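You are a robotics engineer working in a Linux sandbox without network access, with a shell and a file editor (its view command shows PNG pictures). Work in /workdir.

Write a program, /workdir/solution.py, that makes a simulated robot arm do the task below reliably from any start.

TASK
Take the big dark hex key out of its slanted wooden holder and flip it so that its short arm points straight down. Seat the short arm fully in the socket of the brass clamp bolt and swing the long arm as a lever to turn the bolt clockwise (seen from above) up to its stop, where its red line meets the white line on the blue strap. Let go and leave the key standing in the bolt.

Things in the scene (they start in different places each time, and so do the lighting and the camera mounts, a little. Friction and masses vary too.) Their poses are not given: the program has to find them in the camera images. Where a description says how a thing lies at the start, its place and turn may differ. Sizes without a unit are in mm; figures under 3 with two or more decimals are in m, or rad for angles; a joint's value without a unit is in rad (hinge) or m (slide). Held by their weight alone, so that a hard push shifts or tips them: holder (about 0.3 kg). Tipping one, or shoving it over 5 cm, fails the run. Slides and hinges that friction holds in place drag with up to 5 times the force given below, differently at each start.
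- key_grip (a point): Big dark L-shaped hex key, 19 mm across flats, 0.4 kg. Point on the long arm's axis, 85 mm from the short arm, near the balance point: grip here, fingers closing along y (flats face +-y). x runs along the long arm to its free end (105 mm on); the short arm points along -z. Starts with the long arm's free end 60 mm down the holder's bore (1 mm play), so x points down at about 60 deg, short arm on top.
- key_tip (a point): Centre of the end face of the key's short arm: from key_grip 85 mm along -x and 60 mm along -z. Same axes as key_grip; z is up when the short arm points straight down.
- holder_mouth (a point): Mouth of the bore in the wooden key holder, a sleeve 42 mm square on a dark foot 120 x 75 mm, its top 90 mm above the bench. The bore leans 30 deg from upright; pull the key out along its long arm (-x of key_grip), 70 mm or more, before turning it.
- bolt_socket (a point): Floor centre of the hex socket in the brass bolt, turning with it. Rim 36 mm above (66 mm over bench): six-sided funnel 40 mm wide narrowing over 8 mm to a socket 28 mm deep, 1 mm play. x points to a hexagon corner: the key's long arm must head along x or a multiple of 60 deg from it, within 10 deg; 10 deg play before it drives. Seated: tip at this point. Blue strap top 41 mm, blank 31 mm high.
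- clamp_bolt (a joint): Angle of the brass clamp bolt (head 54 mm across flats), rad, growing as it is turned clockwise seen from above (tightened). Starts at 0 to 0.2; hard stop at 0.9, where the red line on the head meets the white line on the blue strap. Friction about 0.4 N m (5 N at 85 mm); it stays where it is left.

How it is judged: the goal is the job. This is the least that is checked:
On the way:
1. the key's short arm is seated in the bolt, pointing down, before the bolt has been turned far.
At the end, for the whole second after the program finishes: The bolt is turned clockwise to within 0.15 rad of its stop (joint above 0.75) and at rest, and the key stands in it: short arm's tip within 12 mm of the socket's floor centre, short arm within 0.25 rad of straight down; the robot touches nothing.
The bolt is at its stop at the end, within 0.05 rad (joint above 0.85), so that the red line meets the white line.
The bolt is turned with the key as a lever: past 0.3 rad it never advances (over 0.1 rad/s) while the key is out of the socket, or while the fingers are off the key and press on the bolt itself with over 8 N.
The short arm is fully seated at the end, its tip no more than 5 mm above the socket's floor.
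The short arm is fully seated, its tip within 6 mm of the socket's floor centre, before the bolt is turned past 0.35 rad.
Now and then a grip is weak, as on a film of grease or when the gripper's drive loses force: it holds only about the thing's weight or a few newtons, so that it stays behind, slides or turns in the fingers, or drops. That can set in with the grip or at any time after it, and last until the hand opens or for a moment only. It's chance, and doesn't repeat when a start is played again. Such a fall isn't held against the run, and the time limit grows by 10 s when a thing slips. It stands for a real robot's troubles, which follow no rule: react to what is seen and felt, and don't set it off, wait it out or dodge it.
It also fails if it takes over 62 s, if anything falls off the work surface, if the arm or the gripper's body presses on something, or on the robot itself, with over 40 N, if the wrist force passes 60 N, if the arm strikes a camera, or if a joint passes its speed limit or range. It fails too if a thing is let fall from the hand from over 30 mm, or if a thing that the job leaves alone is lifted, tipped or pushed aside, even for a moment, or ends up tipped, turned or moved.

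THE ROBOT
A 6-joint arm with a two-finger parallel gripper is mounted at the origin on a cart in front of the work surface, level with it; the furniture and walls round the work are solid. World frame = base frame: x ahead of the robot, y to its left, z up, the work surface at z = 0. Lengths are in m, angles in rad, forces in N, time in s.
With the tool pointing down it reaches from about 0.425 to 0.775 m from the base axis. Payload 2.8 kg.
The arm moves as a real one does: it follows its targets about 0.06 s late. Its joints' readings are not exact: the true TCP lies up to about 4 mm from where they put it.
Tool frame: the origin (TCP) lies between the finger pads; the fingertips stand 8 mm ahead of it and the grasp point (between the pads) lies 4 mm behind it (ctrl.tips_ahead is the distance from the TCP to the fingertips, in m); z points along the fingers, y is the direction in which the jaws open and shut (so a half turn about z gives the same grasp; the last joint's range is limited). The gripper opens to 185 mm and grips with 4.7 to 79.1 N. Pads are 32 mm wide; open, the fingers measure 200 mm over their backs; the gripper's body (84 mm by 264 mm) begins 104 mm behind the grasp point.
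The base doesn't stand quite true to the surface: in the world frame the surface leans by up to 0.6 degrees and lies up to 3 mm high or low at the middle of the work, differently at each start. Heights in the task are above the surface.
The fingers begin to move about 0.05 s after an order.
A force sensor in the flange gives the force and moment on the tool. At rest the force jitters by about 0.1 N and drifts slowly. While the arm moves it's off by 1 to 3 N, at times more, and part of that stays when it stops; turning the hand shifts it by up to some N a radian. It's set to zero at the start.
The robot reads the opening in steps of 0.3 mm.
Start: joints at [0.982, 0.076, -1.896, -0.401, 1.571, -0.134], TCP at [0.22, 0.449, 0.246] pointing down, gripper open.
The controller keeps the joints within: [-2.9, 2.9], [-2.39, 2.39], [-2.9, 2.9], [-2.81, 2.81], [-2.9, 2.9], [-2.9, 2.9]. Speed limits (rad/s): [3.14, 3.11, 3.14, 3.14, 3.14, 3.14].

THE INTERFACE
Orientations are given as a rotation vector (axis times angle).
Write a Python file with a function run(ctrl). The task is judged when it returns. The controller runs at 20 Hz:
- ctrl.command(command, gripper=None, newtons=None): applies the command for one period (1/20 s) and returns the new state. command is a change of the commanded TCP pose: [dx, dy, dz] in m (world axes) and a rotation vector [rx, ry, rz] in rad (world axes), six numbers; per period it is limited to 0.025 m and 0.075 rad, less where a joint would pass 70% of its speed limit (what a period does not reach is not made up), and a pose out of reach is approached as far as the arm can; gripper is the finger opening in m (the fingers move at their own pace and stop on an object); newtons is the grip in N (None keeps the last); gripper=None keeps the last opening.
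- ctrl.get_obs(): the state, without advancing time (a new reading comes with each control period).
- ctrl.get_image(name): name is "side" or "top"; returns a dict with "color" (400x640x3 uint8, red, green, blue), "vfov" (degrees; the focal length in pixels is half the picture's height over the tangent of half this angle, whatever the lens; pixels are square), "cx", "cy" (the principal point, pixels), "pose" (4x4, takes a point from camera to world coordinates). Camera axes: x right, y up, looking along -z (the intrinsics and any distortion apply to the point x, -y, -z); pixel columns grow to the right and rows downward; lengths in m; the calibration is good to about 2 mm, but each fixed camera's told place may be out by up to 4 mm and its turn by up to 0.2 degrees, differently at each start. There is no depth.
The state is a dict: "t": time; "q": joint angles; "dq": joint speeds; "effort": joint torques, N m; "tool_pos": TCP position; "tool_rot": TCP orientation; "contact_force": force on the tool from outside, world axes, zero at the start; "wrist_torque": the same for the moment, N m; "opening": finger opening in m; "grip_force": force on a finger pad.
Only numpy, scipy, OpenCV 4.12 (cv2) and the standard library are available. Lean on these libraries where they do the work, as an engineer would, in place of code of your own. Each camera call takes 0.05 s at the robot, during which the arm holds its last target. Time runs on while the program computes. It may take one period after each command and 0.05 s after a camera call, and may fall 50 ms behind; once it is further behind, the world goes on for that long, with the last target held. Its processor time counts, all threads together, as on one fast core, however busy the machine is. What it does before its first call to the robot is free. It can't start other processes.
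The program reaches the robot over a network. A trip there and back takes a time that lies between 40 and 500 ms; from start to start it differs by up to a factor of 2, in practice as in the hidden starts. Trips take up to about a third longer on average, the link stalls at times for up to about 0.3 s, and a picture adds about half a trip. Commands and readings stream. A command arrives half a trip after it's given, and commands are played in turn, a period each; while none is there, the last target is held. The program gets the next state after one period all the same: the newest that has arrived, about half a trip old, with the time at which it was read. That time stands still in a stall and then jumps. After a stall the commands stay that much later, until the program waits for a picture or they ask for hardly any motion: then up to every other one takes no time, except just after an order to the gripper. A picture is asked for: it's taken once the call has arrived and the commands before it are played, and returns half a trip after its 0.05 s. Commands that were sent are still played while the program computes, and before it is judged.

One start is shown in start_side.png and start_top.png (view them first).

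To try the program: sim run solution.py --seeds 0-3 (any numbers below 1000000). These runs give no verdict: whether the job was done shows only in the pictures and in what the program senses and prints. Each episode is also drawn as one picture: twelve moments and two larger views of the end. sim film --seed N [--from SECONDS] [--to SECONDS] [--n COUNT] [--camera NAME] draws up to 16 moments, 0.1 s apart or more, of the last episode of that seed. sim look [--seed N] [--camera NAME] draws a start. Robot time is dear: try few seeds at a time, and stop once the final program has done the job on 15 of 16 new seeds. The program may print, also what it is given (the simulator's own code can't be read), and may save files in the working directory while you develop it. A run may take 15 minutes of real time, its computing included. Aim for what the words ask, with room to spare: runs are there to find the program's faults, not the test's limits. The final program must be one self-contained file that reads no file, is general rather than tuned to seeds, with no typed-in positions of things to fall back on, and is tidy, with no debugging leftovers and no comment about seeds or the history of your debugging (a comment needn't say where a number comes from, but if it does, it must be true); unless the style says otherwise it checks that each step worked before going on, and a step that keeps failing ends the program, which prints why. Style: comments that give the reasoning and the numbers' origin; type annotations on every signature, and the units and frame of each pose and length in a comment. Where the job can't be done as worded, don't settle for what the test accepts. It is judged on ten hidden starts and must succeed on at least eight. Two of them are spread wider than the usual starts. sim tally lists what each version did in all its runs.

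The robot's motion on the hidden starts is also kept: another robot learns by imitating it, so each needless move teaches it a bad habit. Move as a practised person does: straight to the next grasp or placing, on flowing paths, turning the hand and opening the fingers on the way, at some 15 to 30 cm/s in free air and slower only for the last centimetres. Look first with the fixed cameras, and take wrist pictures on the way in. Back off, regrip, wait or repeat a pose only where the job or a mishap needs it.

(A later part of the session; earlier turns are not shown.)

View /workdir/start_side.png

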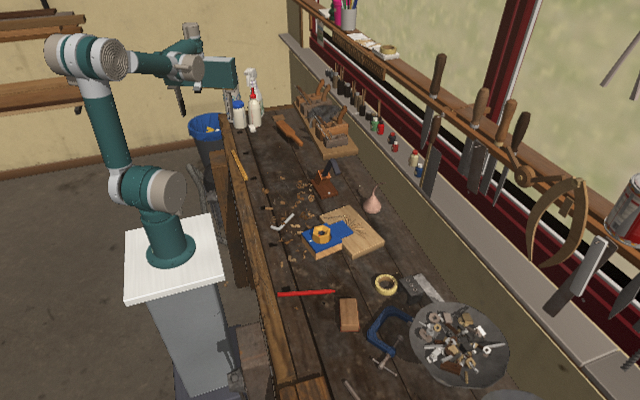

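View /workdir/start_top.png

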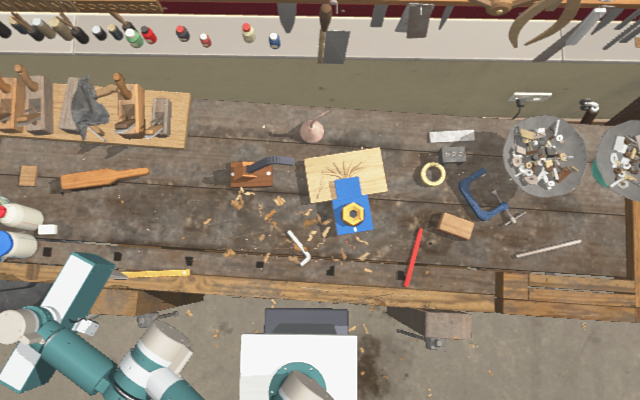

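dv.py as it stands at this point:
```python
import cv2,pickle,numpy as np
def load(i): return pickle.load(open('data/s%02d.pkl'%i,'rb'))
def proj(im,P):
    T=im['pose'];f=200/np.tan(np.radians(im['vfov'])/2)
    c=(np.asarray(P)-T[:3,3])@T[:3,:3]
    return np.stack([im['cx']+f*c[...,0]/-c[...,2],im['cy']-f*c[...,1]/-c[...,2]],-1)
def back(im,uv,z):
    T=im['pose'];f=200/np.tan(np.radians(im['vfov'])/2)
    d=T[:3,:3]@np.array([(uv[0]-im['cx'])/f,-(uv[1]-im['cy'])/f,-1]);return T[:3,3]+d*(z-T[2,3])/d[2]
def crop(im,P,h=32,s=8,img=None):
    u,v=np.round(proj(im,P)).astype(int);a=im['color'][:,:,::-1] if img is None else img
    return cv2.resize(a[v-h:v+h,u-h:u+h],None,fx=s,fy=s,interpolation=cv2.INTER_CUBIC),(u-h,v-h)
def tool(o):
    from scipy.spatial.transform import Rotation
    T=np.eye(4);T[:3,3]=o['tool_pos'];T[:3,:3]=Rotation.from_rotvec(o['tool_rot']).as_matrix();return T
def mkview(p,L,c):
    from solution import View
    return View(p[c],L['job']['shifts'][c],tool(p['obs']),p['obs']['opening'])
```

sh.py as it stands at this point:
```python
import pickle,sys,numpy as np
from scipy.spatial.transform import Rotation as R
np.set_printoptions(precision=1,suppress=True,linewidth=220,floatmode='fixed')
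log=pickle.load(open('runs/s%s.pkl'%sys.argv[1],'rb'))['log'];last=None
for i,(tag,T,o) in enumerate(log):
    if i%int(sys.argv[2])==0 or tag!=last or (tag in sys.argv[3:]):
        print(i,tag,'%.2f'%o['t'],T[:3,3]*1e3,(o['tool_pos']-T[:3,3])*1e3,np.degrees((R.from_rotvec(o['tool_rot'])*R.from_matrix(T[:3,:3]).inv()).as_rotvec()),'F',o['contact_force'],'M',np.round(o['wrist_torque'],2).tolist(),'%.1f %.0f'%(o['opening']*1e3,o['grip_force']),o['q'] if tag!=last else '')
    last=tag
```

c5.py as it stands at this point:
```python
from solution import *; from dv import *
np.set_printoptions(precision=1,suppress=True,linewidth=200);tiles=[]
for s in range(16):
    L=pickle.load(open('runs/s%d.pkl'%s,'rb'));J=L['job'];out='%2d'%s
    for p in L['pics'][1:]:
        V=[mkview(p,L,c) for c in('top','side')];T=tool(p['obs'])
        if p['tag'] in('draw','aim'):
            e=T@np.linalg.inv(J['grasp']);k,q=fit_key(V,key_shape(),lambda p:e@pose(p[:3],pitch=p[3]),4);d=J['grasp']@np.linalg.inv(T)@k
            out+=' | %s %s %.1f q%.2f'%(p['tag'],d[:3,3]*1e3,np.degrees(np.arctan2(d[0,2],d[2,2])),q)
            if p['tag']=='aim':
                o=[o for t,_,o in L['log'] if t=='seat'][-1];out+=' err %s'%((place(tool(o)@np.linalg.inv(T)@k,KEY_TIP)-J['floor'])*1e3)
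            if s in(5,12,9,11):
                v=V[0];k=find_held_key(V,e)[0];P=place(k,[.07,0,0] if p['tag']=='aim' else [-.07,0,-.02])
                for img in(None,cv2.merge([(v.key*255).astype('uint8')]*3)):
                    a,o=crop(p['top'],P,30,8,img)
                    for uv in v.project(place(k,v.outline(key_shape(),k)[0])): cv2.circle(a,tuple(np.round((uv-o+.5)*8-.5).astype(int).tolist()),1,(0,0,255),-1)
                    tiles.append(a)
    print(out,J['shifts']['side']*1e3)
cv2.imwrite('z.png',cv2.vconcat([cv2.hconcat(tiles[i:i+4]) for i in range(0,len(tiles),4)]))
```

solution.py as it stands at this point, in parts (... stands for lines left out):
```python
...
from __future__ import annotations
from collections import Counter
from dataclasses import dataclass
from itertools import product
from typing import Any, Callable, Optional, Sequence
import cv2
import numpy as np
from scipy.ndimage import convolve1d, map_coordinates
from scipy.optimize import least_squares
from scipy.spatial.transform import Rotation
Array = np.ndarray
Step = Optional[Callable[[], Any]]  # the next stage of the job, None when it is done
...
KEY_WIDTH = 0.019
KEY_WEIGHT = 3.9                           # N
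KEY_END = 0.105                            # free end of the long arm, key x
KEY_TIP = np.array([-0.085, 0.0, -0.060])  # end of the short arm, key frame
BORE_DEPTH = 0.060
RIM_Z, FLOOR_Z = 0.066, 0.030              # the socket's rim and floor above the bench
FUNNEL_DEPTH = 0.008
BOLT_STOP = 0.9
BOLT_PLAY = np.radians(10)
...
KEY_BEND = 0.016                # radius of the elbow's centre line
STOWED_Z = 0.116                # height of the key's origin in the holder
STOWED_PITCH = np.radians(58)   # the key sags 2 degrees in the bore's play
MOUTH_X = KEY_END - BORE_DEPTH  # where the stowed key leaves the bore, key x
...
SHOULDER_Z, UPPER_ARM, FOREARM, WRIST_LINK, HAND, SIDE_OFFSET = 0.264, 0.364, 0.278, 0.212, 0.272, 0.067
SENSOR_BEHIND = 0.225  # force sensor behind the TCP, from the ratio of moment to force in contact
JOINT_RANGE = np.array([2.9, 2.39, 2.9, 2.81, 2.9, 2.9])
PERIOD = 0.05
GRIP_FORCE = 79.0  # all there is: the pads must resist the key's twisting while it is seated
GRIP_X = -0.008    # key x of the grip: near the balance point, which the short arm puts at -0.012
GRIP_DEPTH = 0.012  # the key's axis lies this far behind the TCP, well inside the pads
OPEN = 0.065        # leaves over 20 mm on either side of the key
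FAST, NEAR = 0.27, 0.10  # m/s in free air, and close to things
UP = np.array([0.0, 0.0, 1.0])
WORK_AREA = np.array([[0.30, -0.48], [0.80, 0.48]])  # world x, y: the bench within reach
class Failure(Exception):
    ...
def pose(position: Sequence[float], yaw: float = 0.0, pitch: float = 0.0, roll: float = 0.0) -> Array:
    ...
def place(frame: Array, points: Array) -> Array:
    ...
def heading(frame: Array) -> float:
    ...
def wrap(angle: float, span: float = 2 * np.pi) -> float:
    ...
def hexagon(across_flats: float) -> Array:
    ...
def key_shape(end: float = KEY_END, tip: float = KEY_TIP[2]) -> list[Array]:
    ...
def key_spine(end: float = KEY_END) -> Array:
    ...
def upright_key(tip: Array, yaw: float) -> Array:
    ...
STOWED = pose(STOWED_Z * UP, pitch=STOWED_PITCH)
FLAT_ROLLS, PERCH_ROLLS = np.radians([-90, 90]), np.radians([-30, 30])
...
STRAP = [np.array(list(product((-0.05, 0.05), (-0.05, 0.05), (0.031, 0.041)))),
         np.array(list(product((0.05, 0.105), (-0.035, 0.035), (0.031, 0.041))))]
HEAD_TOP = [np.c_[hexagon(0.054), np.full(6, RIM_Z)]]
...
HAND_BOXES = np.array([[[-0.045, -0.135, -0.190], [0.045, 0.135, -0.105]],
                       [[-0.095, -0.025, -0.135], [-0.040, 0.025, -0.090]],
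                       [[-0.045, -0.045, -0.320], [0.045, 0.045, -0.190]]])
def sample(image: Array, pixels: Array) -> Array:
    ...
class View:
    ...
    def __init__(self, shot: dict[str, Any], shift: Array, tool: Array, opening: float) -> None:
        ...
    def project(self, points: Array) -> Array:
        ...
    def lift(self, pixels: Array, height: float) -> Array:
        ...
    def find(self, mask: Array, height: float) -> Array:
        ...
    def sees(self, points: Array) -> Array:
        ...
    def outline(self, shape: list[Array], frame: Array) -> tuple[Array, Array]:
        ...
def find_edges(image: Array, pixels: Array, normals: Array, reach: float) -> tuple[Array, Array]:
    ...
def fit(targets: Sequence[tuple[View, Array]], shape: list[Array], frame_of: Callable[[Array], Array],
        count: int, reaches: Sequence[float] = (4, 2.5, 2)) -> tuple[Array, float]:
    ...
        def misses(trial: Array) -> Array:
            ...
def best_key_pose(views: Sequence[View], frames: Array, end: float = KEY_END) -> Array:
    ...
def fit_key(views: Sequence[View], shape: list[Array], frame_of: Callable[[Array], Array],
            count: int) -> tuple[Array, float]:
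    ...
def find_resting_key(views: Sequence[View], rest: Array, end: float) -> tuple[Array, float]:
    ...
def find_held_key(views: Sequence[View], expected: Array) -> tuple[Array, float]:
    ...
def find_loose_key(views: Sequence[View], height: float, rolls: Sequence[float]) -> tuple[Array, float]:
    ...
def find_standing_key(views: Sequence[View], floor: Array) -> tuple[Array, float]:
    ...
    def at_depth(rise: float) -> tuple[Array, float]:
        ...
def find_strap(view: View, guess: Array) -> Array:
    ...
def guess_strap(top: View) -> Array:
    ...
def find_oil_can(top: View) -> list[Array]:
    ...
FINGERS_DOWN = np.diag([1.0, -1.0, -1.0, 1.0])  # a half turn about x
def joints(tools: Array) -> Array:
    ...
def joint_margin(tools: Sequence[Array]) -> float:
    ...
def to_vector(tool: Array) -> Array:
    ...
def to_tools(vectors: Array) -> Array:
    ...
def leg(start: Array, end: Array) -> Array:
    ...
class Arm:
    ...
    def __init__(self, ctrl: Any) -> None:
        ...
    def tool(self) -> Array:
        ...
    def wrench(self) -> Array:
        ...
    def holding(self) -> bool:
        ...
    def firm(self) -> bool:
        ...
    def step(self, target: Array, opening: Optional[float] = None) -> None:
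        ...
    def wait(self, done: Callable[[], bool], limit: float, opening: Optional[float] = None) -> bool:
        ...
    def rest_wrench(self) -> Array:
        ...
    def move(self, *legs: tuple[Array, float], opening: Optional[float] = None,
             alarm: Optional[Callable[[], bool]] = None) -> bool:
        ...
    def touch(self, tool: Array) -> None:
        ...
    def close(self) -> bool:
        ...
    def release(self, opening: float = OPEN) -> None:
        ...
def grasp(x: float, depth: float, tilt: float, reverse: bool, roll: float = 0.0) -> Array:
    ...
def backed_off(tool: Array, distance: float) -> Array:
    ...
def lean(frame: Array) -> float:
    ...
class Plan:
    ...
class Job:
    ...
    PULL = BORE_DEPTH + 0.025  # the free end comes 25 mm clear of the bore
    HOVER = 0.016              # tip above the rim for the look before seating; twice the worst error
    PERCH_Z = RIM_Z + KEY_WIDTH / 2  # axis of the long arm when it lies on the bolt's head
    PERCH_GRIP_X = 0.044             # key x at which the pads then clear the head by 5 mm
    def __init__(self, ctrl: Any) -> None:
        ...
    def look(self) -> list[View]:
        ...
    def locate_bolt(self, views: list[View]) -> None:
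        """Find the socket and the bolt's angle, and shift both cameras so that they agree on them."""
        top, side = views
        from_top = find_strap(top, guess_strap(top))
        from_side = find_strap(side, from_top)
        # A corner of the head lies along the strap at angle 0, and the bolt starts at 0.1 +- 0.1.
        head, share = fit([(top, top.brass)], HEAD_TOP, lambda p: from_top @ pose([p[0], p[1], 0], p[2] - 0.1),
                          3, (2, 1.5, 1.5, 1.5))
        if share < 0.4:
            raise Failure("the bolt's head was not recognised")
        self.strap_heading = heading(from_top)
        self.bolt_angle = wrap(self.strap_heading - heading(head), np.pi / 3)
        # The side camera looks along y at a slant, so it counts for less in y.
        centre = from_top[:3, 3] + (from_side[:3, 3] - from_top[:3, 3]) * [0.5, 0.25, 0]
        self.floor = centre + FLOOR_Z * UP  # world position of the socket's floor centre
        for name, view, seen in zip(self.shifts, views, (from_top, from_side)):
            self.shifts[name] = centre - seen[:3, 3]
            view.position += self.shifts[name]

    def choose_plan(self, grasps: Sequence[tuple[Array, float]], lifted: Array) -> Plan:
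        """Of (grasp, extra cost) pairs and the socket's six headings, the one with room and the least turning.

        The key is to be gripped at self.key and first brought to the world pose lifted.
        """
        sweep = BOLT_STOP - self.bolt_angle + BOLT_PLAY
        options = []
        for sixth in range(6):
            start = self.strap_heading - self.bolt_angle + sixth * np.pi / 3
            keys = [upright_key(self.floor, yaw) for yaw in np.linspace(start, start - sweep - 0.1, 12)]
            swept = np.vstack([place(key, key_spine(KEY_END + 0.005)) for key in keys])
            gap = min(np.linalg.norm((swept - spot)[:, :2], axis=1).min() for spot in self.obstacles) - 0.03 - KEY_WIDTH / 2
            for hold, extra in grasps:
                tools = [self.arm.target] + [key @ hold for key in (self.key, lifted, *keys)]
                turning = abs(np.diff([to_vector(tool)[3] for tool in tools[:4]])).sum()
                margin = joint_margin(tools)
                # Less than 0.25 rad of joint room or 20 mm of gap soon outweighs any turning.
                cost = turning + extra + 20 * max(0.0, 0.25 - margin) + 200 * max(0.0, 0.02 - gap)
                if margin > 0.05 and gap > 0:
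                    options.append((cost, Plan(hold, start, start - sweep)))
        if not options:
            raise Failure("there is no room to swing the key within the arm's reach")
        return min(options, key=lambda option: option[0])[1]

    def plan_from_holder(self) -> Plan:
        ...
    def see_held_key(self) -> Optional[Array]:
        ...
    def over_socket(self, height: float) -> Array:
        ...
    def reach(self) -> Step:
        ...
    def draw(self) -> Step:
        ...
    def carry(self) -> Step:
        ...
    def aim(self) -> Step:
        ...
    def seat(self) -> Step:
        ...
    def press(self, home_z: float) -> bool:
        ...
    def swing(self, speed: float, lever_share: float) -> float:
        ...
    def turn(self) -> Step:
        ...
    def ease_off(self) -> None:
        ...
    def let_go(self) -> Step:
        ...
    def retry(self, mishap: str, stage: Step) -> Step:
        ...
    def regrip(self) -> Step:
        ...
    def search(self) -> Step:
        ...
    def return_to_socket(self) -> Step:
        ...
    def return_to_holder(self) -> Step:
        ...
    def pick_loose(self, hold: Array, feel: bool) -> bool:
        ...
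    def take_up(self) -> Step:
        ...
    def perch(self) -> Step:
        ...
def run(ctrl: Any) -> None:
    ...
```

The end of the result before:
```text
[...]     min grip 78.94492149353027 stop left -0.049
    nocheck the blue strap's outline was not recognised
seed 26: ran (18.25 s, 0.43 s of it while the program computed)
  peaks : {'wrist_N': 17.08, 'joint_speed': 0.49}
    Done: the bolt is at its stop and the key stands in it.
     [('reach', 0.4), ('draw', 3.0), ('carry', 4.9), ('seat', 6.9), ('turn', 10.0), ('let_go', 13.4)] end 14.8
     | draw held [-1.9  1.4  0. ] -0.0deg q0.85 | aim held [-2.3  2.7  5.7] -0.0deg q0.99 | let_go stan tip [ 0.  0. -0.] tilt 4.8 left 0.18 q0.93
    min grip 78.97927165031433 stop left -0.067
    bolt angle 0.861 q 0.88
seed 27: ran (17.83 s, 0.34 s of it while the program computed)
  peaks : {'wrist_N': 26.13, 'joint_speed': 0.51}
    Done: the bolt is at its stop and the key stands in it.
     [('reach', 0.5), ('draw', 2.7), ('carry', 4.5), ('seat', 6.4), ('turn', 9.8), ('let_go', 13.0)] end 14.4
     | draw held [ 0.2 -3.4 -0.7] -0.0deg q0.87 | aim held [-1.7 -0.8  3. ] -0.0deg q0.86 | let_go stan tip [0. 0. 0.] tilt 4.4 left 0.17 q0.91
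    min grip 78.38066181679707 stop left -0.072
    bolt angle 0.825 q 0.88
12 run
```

```bash
cd /workdir; python3 - <<'E'
import cv2,glob,numpy as np,os
fs=sorted(glob.glob('runs/end_*.png'),key=os.path.getmtime);t=[]
for f in fs:
    a=cv2.resize(cv2.imread(f),None,fx=9,fy=9,interpolation=cv2.INTER_CUBIC);cv2.putText(a,f[9:14],(5,20),0,.7,(255,255,255),2);t.append(a)
t+=[t[0]*0]*(-len(t)%4);cv2.imwrite('z.png',cv2.vconcat([cv2.hconcat(t[i:i+4]) for i in range(0,len(t),4)]))
from solution import *;from dv import *
for s in range(16,28):
    L=pickle.load(open('runs/s%d.pkl'%s,'rb'));J=L['job'];r=[(wrap(heading(tool(o)@np.linalg.inv(J['held']))-J['stop']),o['wrist_torque'][2]) for t,_,o in L['log'] if t=='turn']
    r=np.array(r);i=np.argmax(r[:,1]);fr=np.median(r[25:45,1]);k=np.where(r[:i,1]<fr+.15)[0][-1];e=np.where(r[:,1]>fr/2)[0][0]
    print(s,'%.3f'%J['floor'][0],'angle0 %.2f'%J['bolt_angle'],'fric %.2f peak %.2f onset left %.3f  driven %.3f -> end %.3f; min torque after %.2f'%(fr,r[i,1],r[k,0],r[e,0]-r[k,0],J['bolt_angle']+r[e,0]-r[k,0],min(o['wrist_torque'][2] for t,_,o in L['log'] if t=='let_go')))
E
python3 sh.py 19 3 | grep seat; python3 sh.py 24 4 | grep seat
```

View /workdir/z.png

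```text
16 0.526 angle0 0.10 fric 1.29 peak 3.19 onset left -0.030  driven 0.806 -> end 0.908; min torque after -0.01
17 0.461 angle0 0.13 fric 1.12 peak 3.09 onset left -0.007  driven 0.756 -> end 0.883; min torque after 0.03
18 0.490 angle0 0.10 fric 1.05 peak 2.87 onset left -0.032  driven 0.803 -> end 0.903; min torque after -0.06
19 0.384 angle0 0.13 fric 1.00 peak 2.91 onset left 0.005  driven 0.796 -> end 0.929; min torque after -0.01
20 0.405 angle0 0.02 fric 1.38 peak 3.24 onset left -0.007  driven 0.887 -> end 0.904; min torque after -0.04
21 0.409 angle0 0.05 fric 1.08 peak 3.47 onset left -0.027  driven 0.861 -> end 0.914; min torque after 0.02
22 0.481 angle0 0.09 fric 1.13 peak 3.35 onset left -0.019  driven 0.838 -> end 0.929; min torque after -0.03
23 0.460 angle0 0.15 fric 1.31 peak 4.65 onset left -0.024  driven 0.754 -> end 0.903; min torque after 0.05
24 0.448 angle0 0.11 fric 1.08 peak 2.78 onset left -0.020  driven 0.810 -> end 0.920; min torque after -0.05
25 0.410 angle0 0.07 fric 0.50 peak 2.01 onset left -0.015  driven 0.833 -> end 0.906; min torque after -0.11
26 0.425 angle0 0.04 fric 1.00 peak 3.09 onset left -0.019  driven 0.857 -> end 0.901; min torque after 0.00
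27 0.405 angle0 0.20 fric 1.26 peak 3.22 onset left -0.032  driven 0.699 -> end 0.902; min torque after -0.02
152 seat 9.15 [354.4 290.2 133.2] [1.2 0.2 1.9] [ 0.1 -0.1 -0.0] F [-1.3  0.0 -3.9] M [-0.99, -0.33, -0.02] 18.7 79 [ 0.3  0.2 -2.4 -1.0  2.0 -1.6]
153 seat 9.20 [354.4 290.2 133.2] [0.9 0.2 1.6] [ 0.1 -0.1 -0.0] F [-1.0  0.2 -3.8] M [-0.99, -0.34, -0.02] 18.7 79 
156 seat 9.35 [354.0 290.0 131.5] [1.0 0.5 2.6] [ 0.1 -0.0 -0.0] F [-1.1  0.3 -3.5] M [-0.97, -0.35, -0.03] 18.7 79 
159 seat 9.49 [352.2 289.5 124.6] [2.4 1.0 7.1] [ 0.2 -0.1  0.0] F [-0.2  1.0 -3.4] M [-0.94, -0.36, -0.04] 18.7 79 
162 seat 9.65 [350.6 289.1 118.9] [0.8 0.5 3.6] [ 0.1  0.1 -0.0] F [ 0.2  0.7 -4.7] M [-1.03, -0.34, -0.01] 18.7 79 
165 seat 9.78 [350.4 289.0 118.0] [-0.7  0.1 -0.3] [ 0.0  0.2 -0.0] F [-1.0  0.4 -4.2] M [-1.04, -0.34, -0.0] 18.7 79 
168 seat 9.95 [350.4 289.1 116.3] [0.5 0.5 2.1] [ 0.1 -0.0 -0.0] F [-0.4 -0.3 -3.8] M [-0.97, -0.34, -0.01] 18.7 79 
171 seat 10.09 [350.5 289.0 114.6] [0.5 0.5 2.4] [ 0.1 -0.0 -0.0] F [-0.8  0.1 -3.8] M [-0.99, -0.34, -0.02] 18.7 79 
174 seat 10.23 [350.5 289.0 112.8] [0.3 0.4 2.2] [ 0.1  0.0 -0.0] F [-1.3 -0.4 -3.4] M [-0.99, -0.34, -0.02] 18.7 79 
177 seat 10.40 [350.5 289.0 111.0] [0.3 0.5 1.9] [ 0.1  0.0 -0.0] F [-0.9 -0.3 -4.2] M [-0.99, -0.35, -0.02] 18.7 79 
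180 seat 10.55 [350.5 289.0 109.3] [0.3 0.5 1.9] [ 0.1  0.0 -0.0] F [-0.7  0.2 -3.6] M [-0.98, -0.39, -0.02] 18.7 79 
183 seat 10.71 [350.5 289.0 107.6] [0.5 0.5 2.0] [ 0.1 -0.0 -0.0] F [-0.4  1.2 -2.9] M [-0.87, -0.49, -0.03] 18.7 79 
186 seat 10.85 [350.5 289.0 104.6] [0.4 0.6 3.4] [ 0.2 -0.0 -0.0] F [-1.0  2.0 -2.7] M [-0.68, -0.35, -0.04] 18.7 79 
189 seat 11.01 [350.6 289.2 100.9] [0.4 0.7 3.3] [ 0.2 -0.0 -0.0] F [-1.3  1.3 -0.1] M [-0.45, -0.4, 0.01] 18.7 79 
192 seat 11.15 [350.6 289.3  98.1] [1.3 1.9 4.0] [ 0.4 -0.2  0.0] F [-2.3  6.3  9.8] M [0.87, 0.11, -0.04] 18.7 79 
195 seat 11.30 [350.5 289.8  98.2] [1.4 2.6 2.9] [ 0.5 -0.2  0.1] F [-3.3  7.9 12.8] M [1.18, 0.38, -0.02] 18.7 79 
198 seat 11.46 [350.3 290.5  98.5] [1.2 2.3 2.5] [ 0.5 -0.2  0.1] F [-1.4  6.3  9.1] M [0.81, -0.12, -0.03] 18.7 79 
201 seat 11.61 [350.2 291.1  98.8] [1.0 2.1 2.2] [ 0.5 -0.2  0.1] F [-0.4  5.3  6.1] M [0.43, -0.43, -0.05] 18.7 79 
204 seat 11.76 [350.3 291.6  98.9] [0.7 1.8 2.1] [ 0.5 -0.1  0.1] F [0.9 5.1 4.6] M [0.44, -0.66, -0.06] 18.7 79 
207 seat 11.77 [350.4 292.0  98.9] [0.6 1.4 2.1] [ 0.5 -0.1  0.1] F [0.8 5.3 4.2] M [0.44, -0.69, -0.06] 18.7 79 
210 seat 11.92 [350.6 292.5  98.8] [0.3 1.0 2.0] [ 0.4 -0.1  0.1] F [1.8 4.5 4.7] M [0.29, -0.88, -0.06] 18.7 79 
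213 seat 12.20 [350.8 292.9  98.8] [-0.3  0.8  1.7] [ 0.4 -0.1  0.1] F [3.5 3.9 6.1] M [0.23, -1.3, -0.1] 18.7 79 
216 seat 12.35 [351.2 293.2  98.8] [-0.9  0.6  1.4] [ 0.4 -0.0  0.1] F [4.9 5.2 7.3] M [0.35, -1.63, -0.1] 18.7 79 
219 seat 12.51 [351.7 293.7  98.9] [-1.4  0.4  1.1] [ 0.3 -0.0  0.1] F [4.8 4.1 6.6] M [0.23, -1.5, -0.11] 18.7 79 
222 seat 12.63 [352.2 294.0  99.0] [-1.8  0.3  0.9] [0.3 0.0 0.1] F [3.7 3.7 3.8] M [0.08, -1.35, -0.09] 18.7 79 
225 seat 12.80 [352.6 294.4  99.0] [-2.3  0.0  0.3] [0.3 0.1 0.1] F [ 4.0  5.2 -4.2] M [0.38, -1.68, -0.1] 18.7 79 
228 seat 12.96 [353.1 294.8  95.4] [-2.3 -0.1  3.7] [0.3 0.1 0.0] F [ 1.8  3.2 -3.4] M [-0.18, -1.07, -0.07] 18.7 79 
231 seat 13.11 [353.4 295.1  92.9] [-2.4 -0.3  3.6] [0.1 0.3 0.0] F [ 1.3  4.3 -3.0] M [-0.04, -0.95, -0.07] 18.7 79 
234 seat 13.25 [353.6 295.4  89.3] [-1.4 -0.3  3.6] [ 0.1  0.3 -0.0] F [-2.1  2.4 -2.6] M [-0.47, 0.05, -0.04] 18.7 79 
237 seat 13.40 [353.6 295.7  88.0] [-0.4  0.0  3.0] [ 0.0  0.3 -0.1] F [-12.1  -1.6  -0.4] M [-1.36, 2.41, 0.14] 18.7 79 
240 seat 13.49 [353.0 295.7  87.0] [ 0.2 -0.0  1.6] [-0.0  0.3 -0.1] F [-11.8  -2.6   0.0] M [-1.62, 2.5, 0.16] 18.7 79 
243 seat 13.70 [352.1 295.5  85.6] [1.0 0.2 1.4] [-0.1  0.2 -0.2] F [-11.2  -3.4   0.3] M [-1.77, 2.22, 0.15] 18.7 79 
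246 seat 13.85 [351.2 295.2  84.2] [1.6 0.3 1.9] [-0.0  0.1 -0.1] F [-8.2 -2.7 -0.0] M [-1.67, 1.62, 0.12] 18.7 79 
249 seat 13.99 [350.5 294.9  82.9] [2.0 0.5 2.1] [-0.0  0.1 -0.1] F [-6.5 -2.2  0.3] M [-1.54, 1.01, 0.08] 18.7 79 
252 seat 14.15 [350.0 294.7  81.8] [2.3 0.6 2.4] [ 0.0 -0.0 -0.1] F [-3.9 -2.3  0.2] M [-1.54, 0.54, 0.06] 18.7 79 
255 seat 14.31 [349.6 294.5  80.7] [2.2 0.7 2.6] [ 0.0 -0.1 -0.1] F [-0.6 -1.8  1.0] M [-1.42, -0.25, 0.02] 18.7 79 
258 seat 14.46 [349.6 294.3  79.9] [1.8 0.7 2.4] [ 0.1 -0.2 -0.0] F [ 2.0 -2.0  1.9] M [-1.33, -0.92, -0.03] 18.7 79 
261 seat 14.61 [349.7 294.1  79.6] [1.4 0.8 1.9] [ 0.1 -0.2  0.0] F [ 4.3 -1.9  3.1] M [-1.25, -1.44, -0.07] 18.7 79 
151 seat 9.00 [496.1 171.0 132.1] [ 0.7 -0.1  1.0] [ 0.0 -0.1 -0.0] F [-0.2 -0.1 -5.4] M [-0.91, 0.67, -0.0] 18.7 79 [ 0.0  0.5 -2.4 -1.6  1.9 -0.9]
152 seat 9.05 [496.1 171.0 132.1] [ 0.6 -0.1  1.0] [ 0.0 -0.1 -0.0] F [-0.2 -0.1 -5.1] M [-0.92, 0.67, 0.0] 18.7 79 
156 seat 9.25 [496.1 171.8 128.6] [ 1.1 -0.6  4.7] [ 0.1 -0.3 -0.1] F [-0.1 -0.1 -5.0] M [-0.89, 0.64, -0.02] 18.7 79 
160 seat 9.44 [495.9 174.5 117.9] [ 0.6 -0.5  6.0] [ 0.1 -0.2 -0.0] F [-0.6 -0.1 -4.1] M [-0.9, 0.66, -0.02] 18.7 79 
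164 seat 9.63 [495.8 175.6 113.4] [-0.5  0.9  0.2] [0.2 0.1 0.0] F [-0.4 -0.1 -5.7] M [-0.95, 0.71, 0.01] 18.7 79 
168 seat 9.85 [495.8 175.6 111.6] [0.6 0.8 2.3] [ 0.1 -0.2  0.0] F [-0.9  0.3 -4.9] M [-0.88, 0.65, -0.02] 18.7 79 
172 seat 10.05 [495.8 175.7 109.3] [0.6 0.3 2.2] [ 0.0 -0.2 -0.0] F [-0.5 -1.6 -1.1] M [-1.41, 0.69, -0.03] 18.7 79 
176 seat 10.25 [495.7 175.5 107.9] [1.2 0.1 2.0] [-0.0 -0.3 -0.0] F [-0.8 -5.4  6.6] M [-2.07, 0.54, -0.08] 18.7 79 
180 seat 10.45 [495.6 175.0 107.9] [1.3 0.7 1.8] [-0.0 -0.3 -0.0] F [-0.5 -5.3  7.1] M [-1.98, 0.37, -0.09] 18.7 79 
184 seat 10.65 [495.6 174.4 108.2] [1.3 1.3 1.5] [-0.0 -0.3 -0.0] F [ 0.4 -4.9  8.2] M [-1.9, 0.12, -0.12] 18.7 79 
188 seat 10.85 [495.7 173.8 108.4] [1.2 1.9 1.3] [-0.0 -0.3  0.0] F [ 0.4 -4.5  8.4] M [-1.79, 0.16, -0.11] 18.7 79 
192 seat 11.05 [495.8 173.3 108.7] [1.1 2.1 0.9] [-0.0 -0.3  0.0] F [-0.3 -2.7  8.1] M [-1.41, 0.37, -0.07] 18.7 79 
196 seat 11.25 [495.8 172.9 108.9] [1.0 2.1 0.8] [-0.0 -0.3  0.1] F [-0.1 -2.1  5.6] M [-1.21, 0.31, -0.07] 18.7 79 
200 seat 11.45 [495.8 172.7 109.1] [0.5 1.7 0.1] [-0.1 -0.2  0.1] F [ 1.6 -4.3 -4.9] M [-2.11, -0.14, -0.17] 18.7 79 
204 seat 11.65 [496.1 172.4 107.8] [-0.2  1.0  1.0] [-0.0 -0.0  0.0] F [ 4.2 -0.9 -5.2] M [-1.26, -0.64, -0.13] 18.7 79 
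208 seat 11.85 [496.6 172.3 105.5] [-0.5  1.0  1.9] [ 0.0 -0.0  0.0] F [ 3.9 -0.8 -4.2] M [-1.21, -0.31, -0.06] 18.7 79 
212 seat 12.05 [497.1 172.2 103.3] [-0.7  0.9  1.2] [0.1 0.0 0.0] F [ 1.9 -0.5 -4.2] M [-0.98, -0.07, -0.05] 18.7 79 
216 seat 12.25 [497.4 172.1  99.7] [-0.6  0.7  2.2] [ 0.1  0.0 -0.0] F [-0.2  0.4 -4.4] M [-0.88, 0.58, -0.0] 18.7 79 
220 seat 12.45 [497.5 172.2  94.8] [0.0 0.6 2.1] [ 0.1  0.0 -0.0] F [-1.5 -0.0 -5.0] M [-0.85, 0.76, 0.0] 18.7 79 
224 seat 12.65 [497.4 172.3  89.9] [0.3 0.5 2.4] [ 0.1 -0.0 -0.0] F [-2.4  0.7 -3.8] M [-0.74, 1.01, 0.03] 18.7 79 
228 seat 12.85 [497.2 172.4  85.0] [0.4 0.4 2.5] [ 0.1 -0.1 -0.0] F [-1.3  0.7 -5.0] M [-0.75, 0.89, 0.02] 18.7 79 
232 seat 12.92 [497.0 172.4  82.6] [0.5 0.3 3.3] [ 0.1 -0.1 -0.0] F [-1.6  0.7 -5.2] M [-0.78, 0.85, 0.01] 18.7 79 
236 seat 13.25 [496.9 172.5  81.4] [0.8 0.2 2.9] [ 0.1 -0.1  0.0] F [-2.2  1.1 -4.5] M [-0.65, 1.08, 0.02] 18.7 79 
240 seat 13.45 [496.7 172.6  79.7] [0.8 0.1 3.1] [ 0.1 -0.2  0.0] F [-1.6  0.3 -2.2] M [-0.66, 0.96, 0.02] 18.7 79
```

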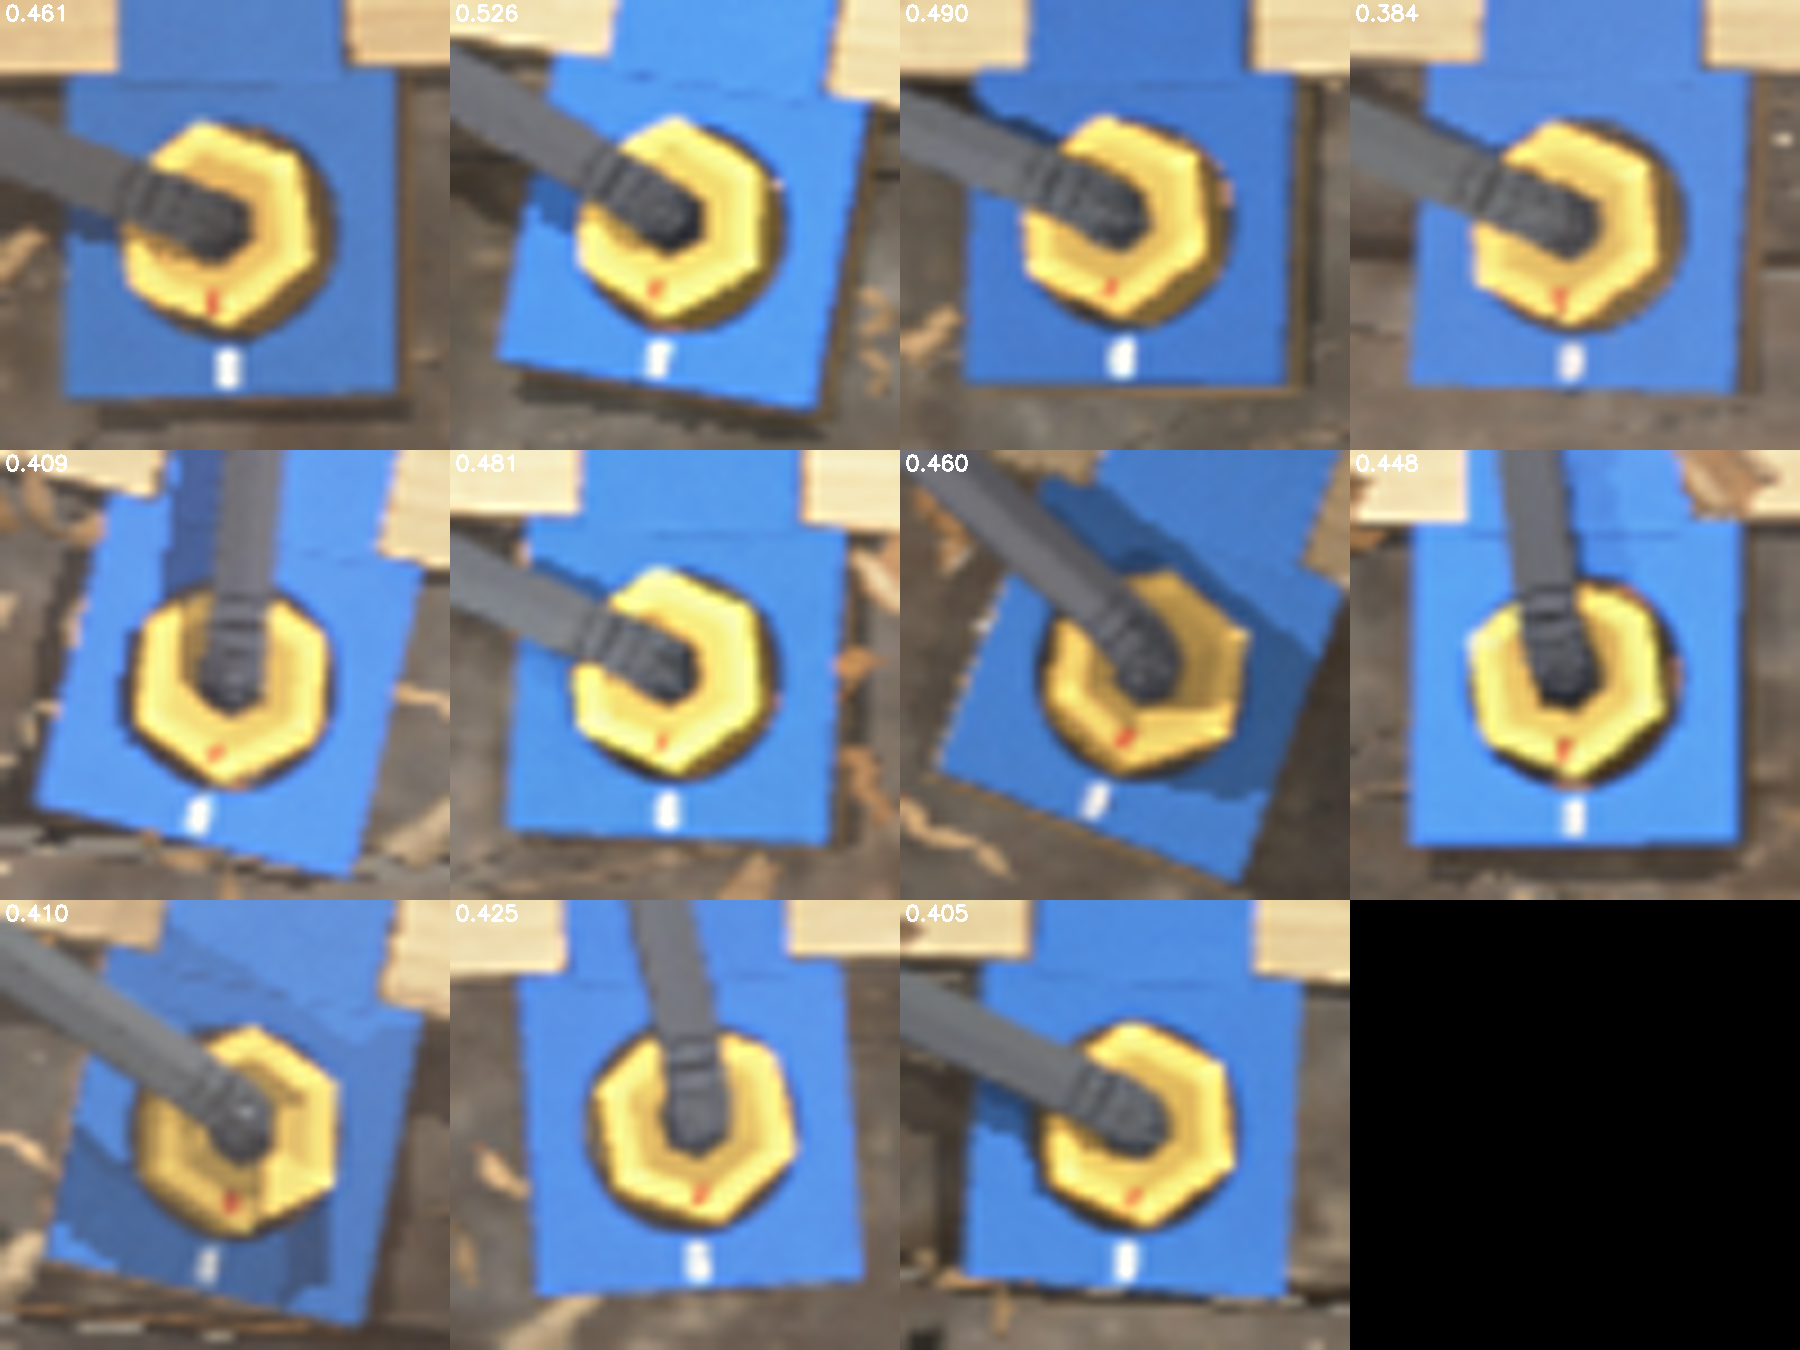

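```bash
cd /workdir; cat > c6.py <<'E'
from solution import *; from dv import *
np.set_printoptions(precision=1,suppress=True,linewidth=200);A=[]
for s in range(28):
    if s in(9,11,14): continue
    L=pickle.load(open('runs/s%d.pkl'%s,'rb'));J=L['job']
    p=[p for p in L['pics'] if p['tag']=='aim'][0]
    V=[mkview(p,L,c) for c in('top','side')];T=tool(p['obs']);e=T@np.linalg.inv(J['grasp'])
    o=[o for t,_,o in L['log'] if t=='seat'][-1];r=[]
    k3=fit_key(V,key_shape(),lambda p:e@pose(p),3)[0]
    k4=fit_key(V,key_shape(),lambda p:e@pose(p[:3],p[3]),4)[0]
    for k in(e,k3,k4): r+=list((place(tool(o)@np.linalg.inv(T)@k,KEY_TIP)-J['floor'])*1e3)
    r.append(np.degrees(wrap(heading(k4)-heading(e))));A.append(r);print('%2d %4.0f'%(s,np.degrees(J['start'])),np.array(r))
print(np.mean(A,0),np.std(A,0))
E
python3 c6.py
```

```text
 0   98 [-0.8  3.4 -0.7  0.3 -0.6  0.5  0.7 -0.3  0.2  0.2]
 1  125 [ 0.  -0.6 -0.3  1.9  1.  -1.3  0.8 -0.7  0.4 -0.7]
 2  119 [-6.4 -1.1 -1.3 -0.8  0.2 -0.4 -0.9  0.1 -0.2 -0.1]
 3  100 [ 1.   1.3 -5.8  2.4  0.2 -0.6  0.5 -0.9  0.9 -0.9]
 4  100 [ 4.4  1.1  1.3  2.1  0.7 -1.7  1.  -1.1  0.6 -0.6]
 5   46 [ 2.7  1.6 -1.6  1.6 -3.9  2.9  1.3 -2.3  1.  -0.6]
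 6   97 [-2.7  0.7  0.9 -0.7 -0.4  1.6  0.7  0.3  0.1  0.7]
 7  112 [-1.4  0.5  1.1  1.5  1.2 -1.6  1.4  1.2 -1.5 -0. ]
 8   -5 [ 0.   5.6 -4.6  2.3 -0.6 -3.   2.4 -0.3 -3.1 -0.1]
10   98 [-0.3 -1.2 -0.1  2.  -0.2 -0.7  1.1 -0.8  0.3 -0.4]
12   55 [ 1.9 -0.1 -0.9  0.4 -5.   4.8  0.6 -2.4  1.4 -0.8]
13   62 [-0.3 -0.3  0.6  2.2  0.1 -0.6  2.4 -0.2 -0.2  0.2]
15  100 [ 3.3 -1.3 -2.3  2.5 -1.  -0.2  1.8 -1.4  0.6 -0.3]
16  105 [ 0.4  3.6 -5.1  2.9  1.2 -3.8  0.5 -1.1  0.4 -0.8]
17  113 [ 3.5 -0.1  0.6  3.4  2.5 -2.1  1.  -0.1  1.  -1.1]
18  113 [-3.9  0.7  1.5  1.7 -0.7 -0.7  0.  -2.5  1.9 -0.7]
19  110 [-4.5  3.3  2.2 -0.2  5.8 -2.7 -3.   1.6  4.4 -1.3]
20  120 [ 3.1  2.5 -6.9  3.2 -0.4 -2.5  0.2 -4.2  1.8 -1.8]
21   45 [ 4.8  0.7  3.3  3.  -1.9  1.2  2.9 -1.7  0.9 -0.1]
22  113 [ 2.   2.  -6.6  2.9  2.4 -3.2  1.2  0.5 -0.8 -0.8]
23   92 [1.1 4.7 0.2 0.6 0.9 0.4 0.8 1.  0.3 0.2]
24   54 [ 3.  -2.2  2.5  1.9 -2.4  3.3  1.6 -1.5  2.1 -0.4]
25  105 [ 2.8  2.2 -0.1  1.7  1.6 -1.   1.3  1.3 -0.5 -0.3]
26   60 [ 4.6 -0.5 -3.6  1.  -1.2  2.1  0.6 -0.2 -0.7 -0.6]
27  106 [-1.7  0.7 -1.5 -0.5 -0.7  1.5  0.2 -0.1  0.8  0.3]
[ 0.7  1.1 -1.1  1.6 -0.  -0.3  0.8 -0.6  0.5 -0.4] [2.9 1.9 2.8 1.2 2.1 2.1 1.1 1.3 1.4 0.6]
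```

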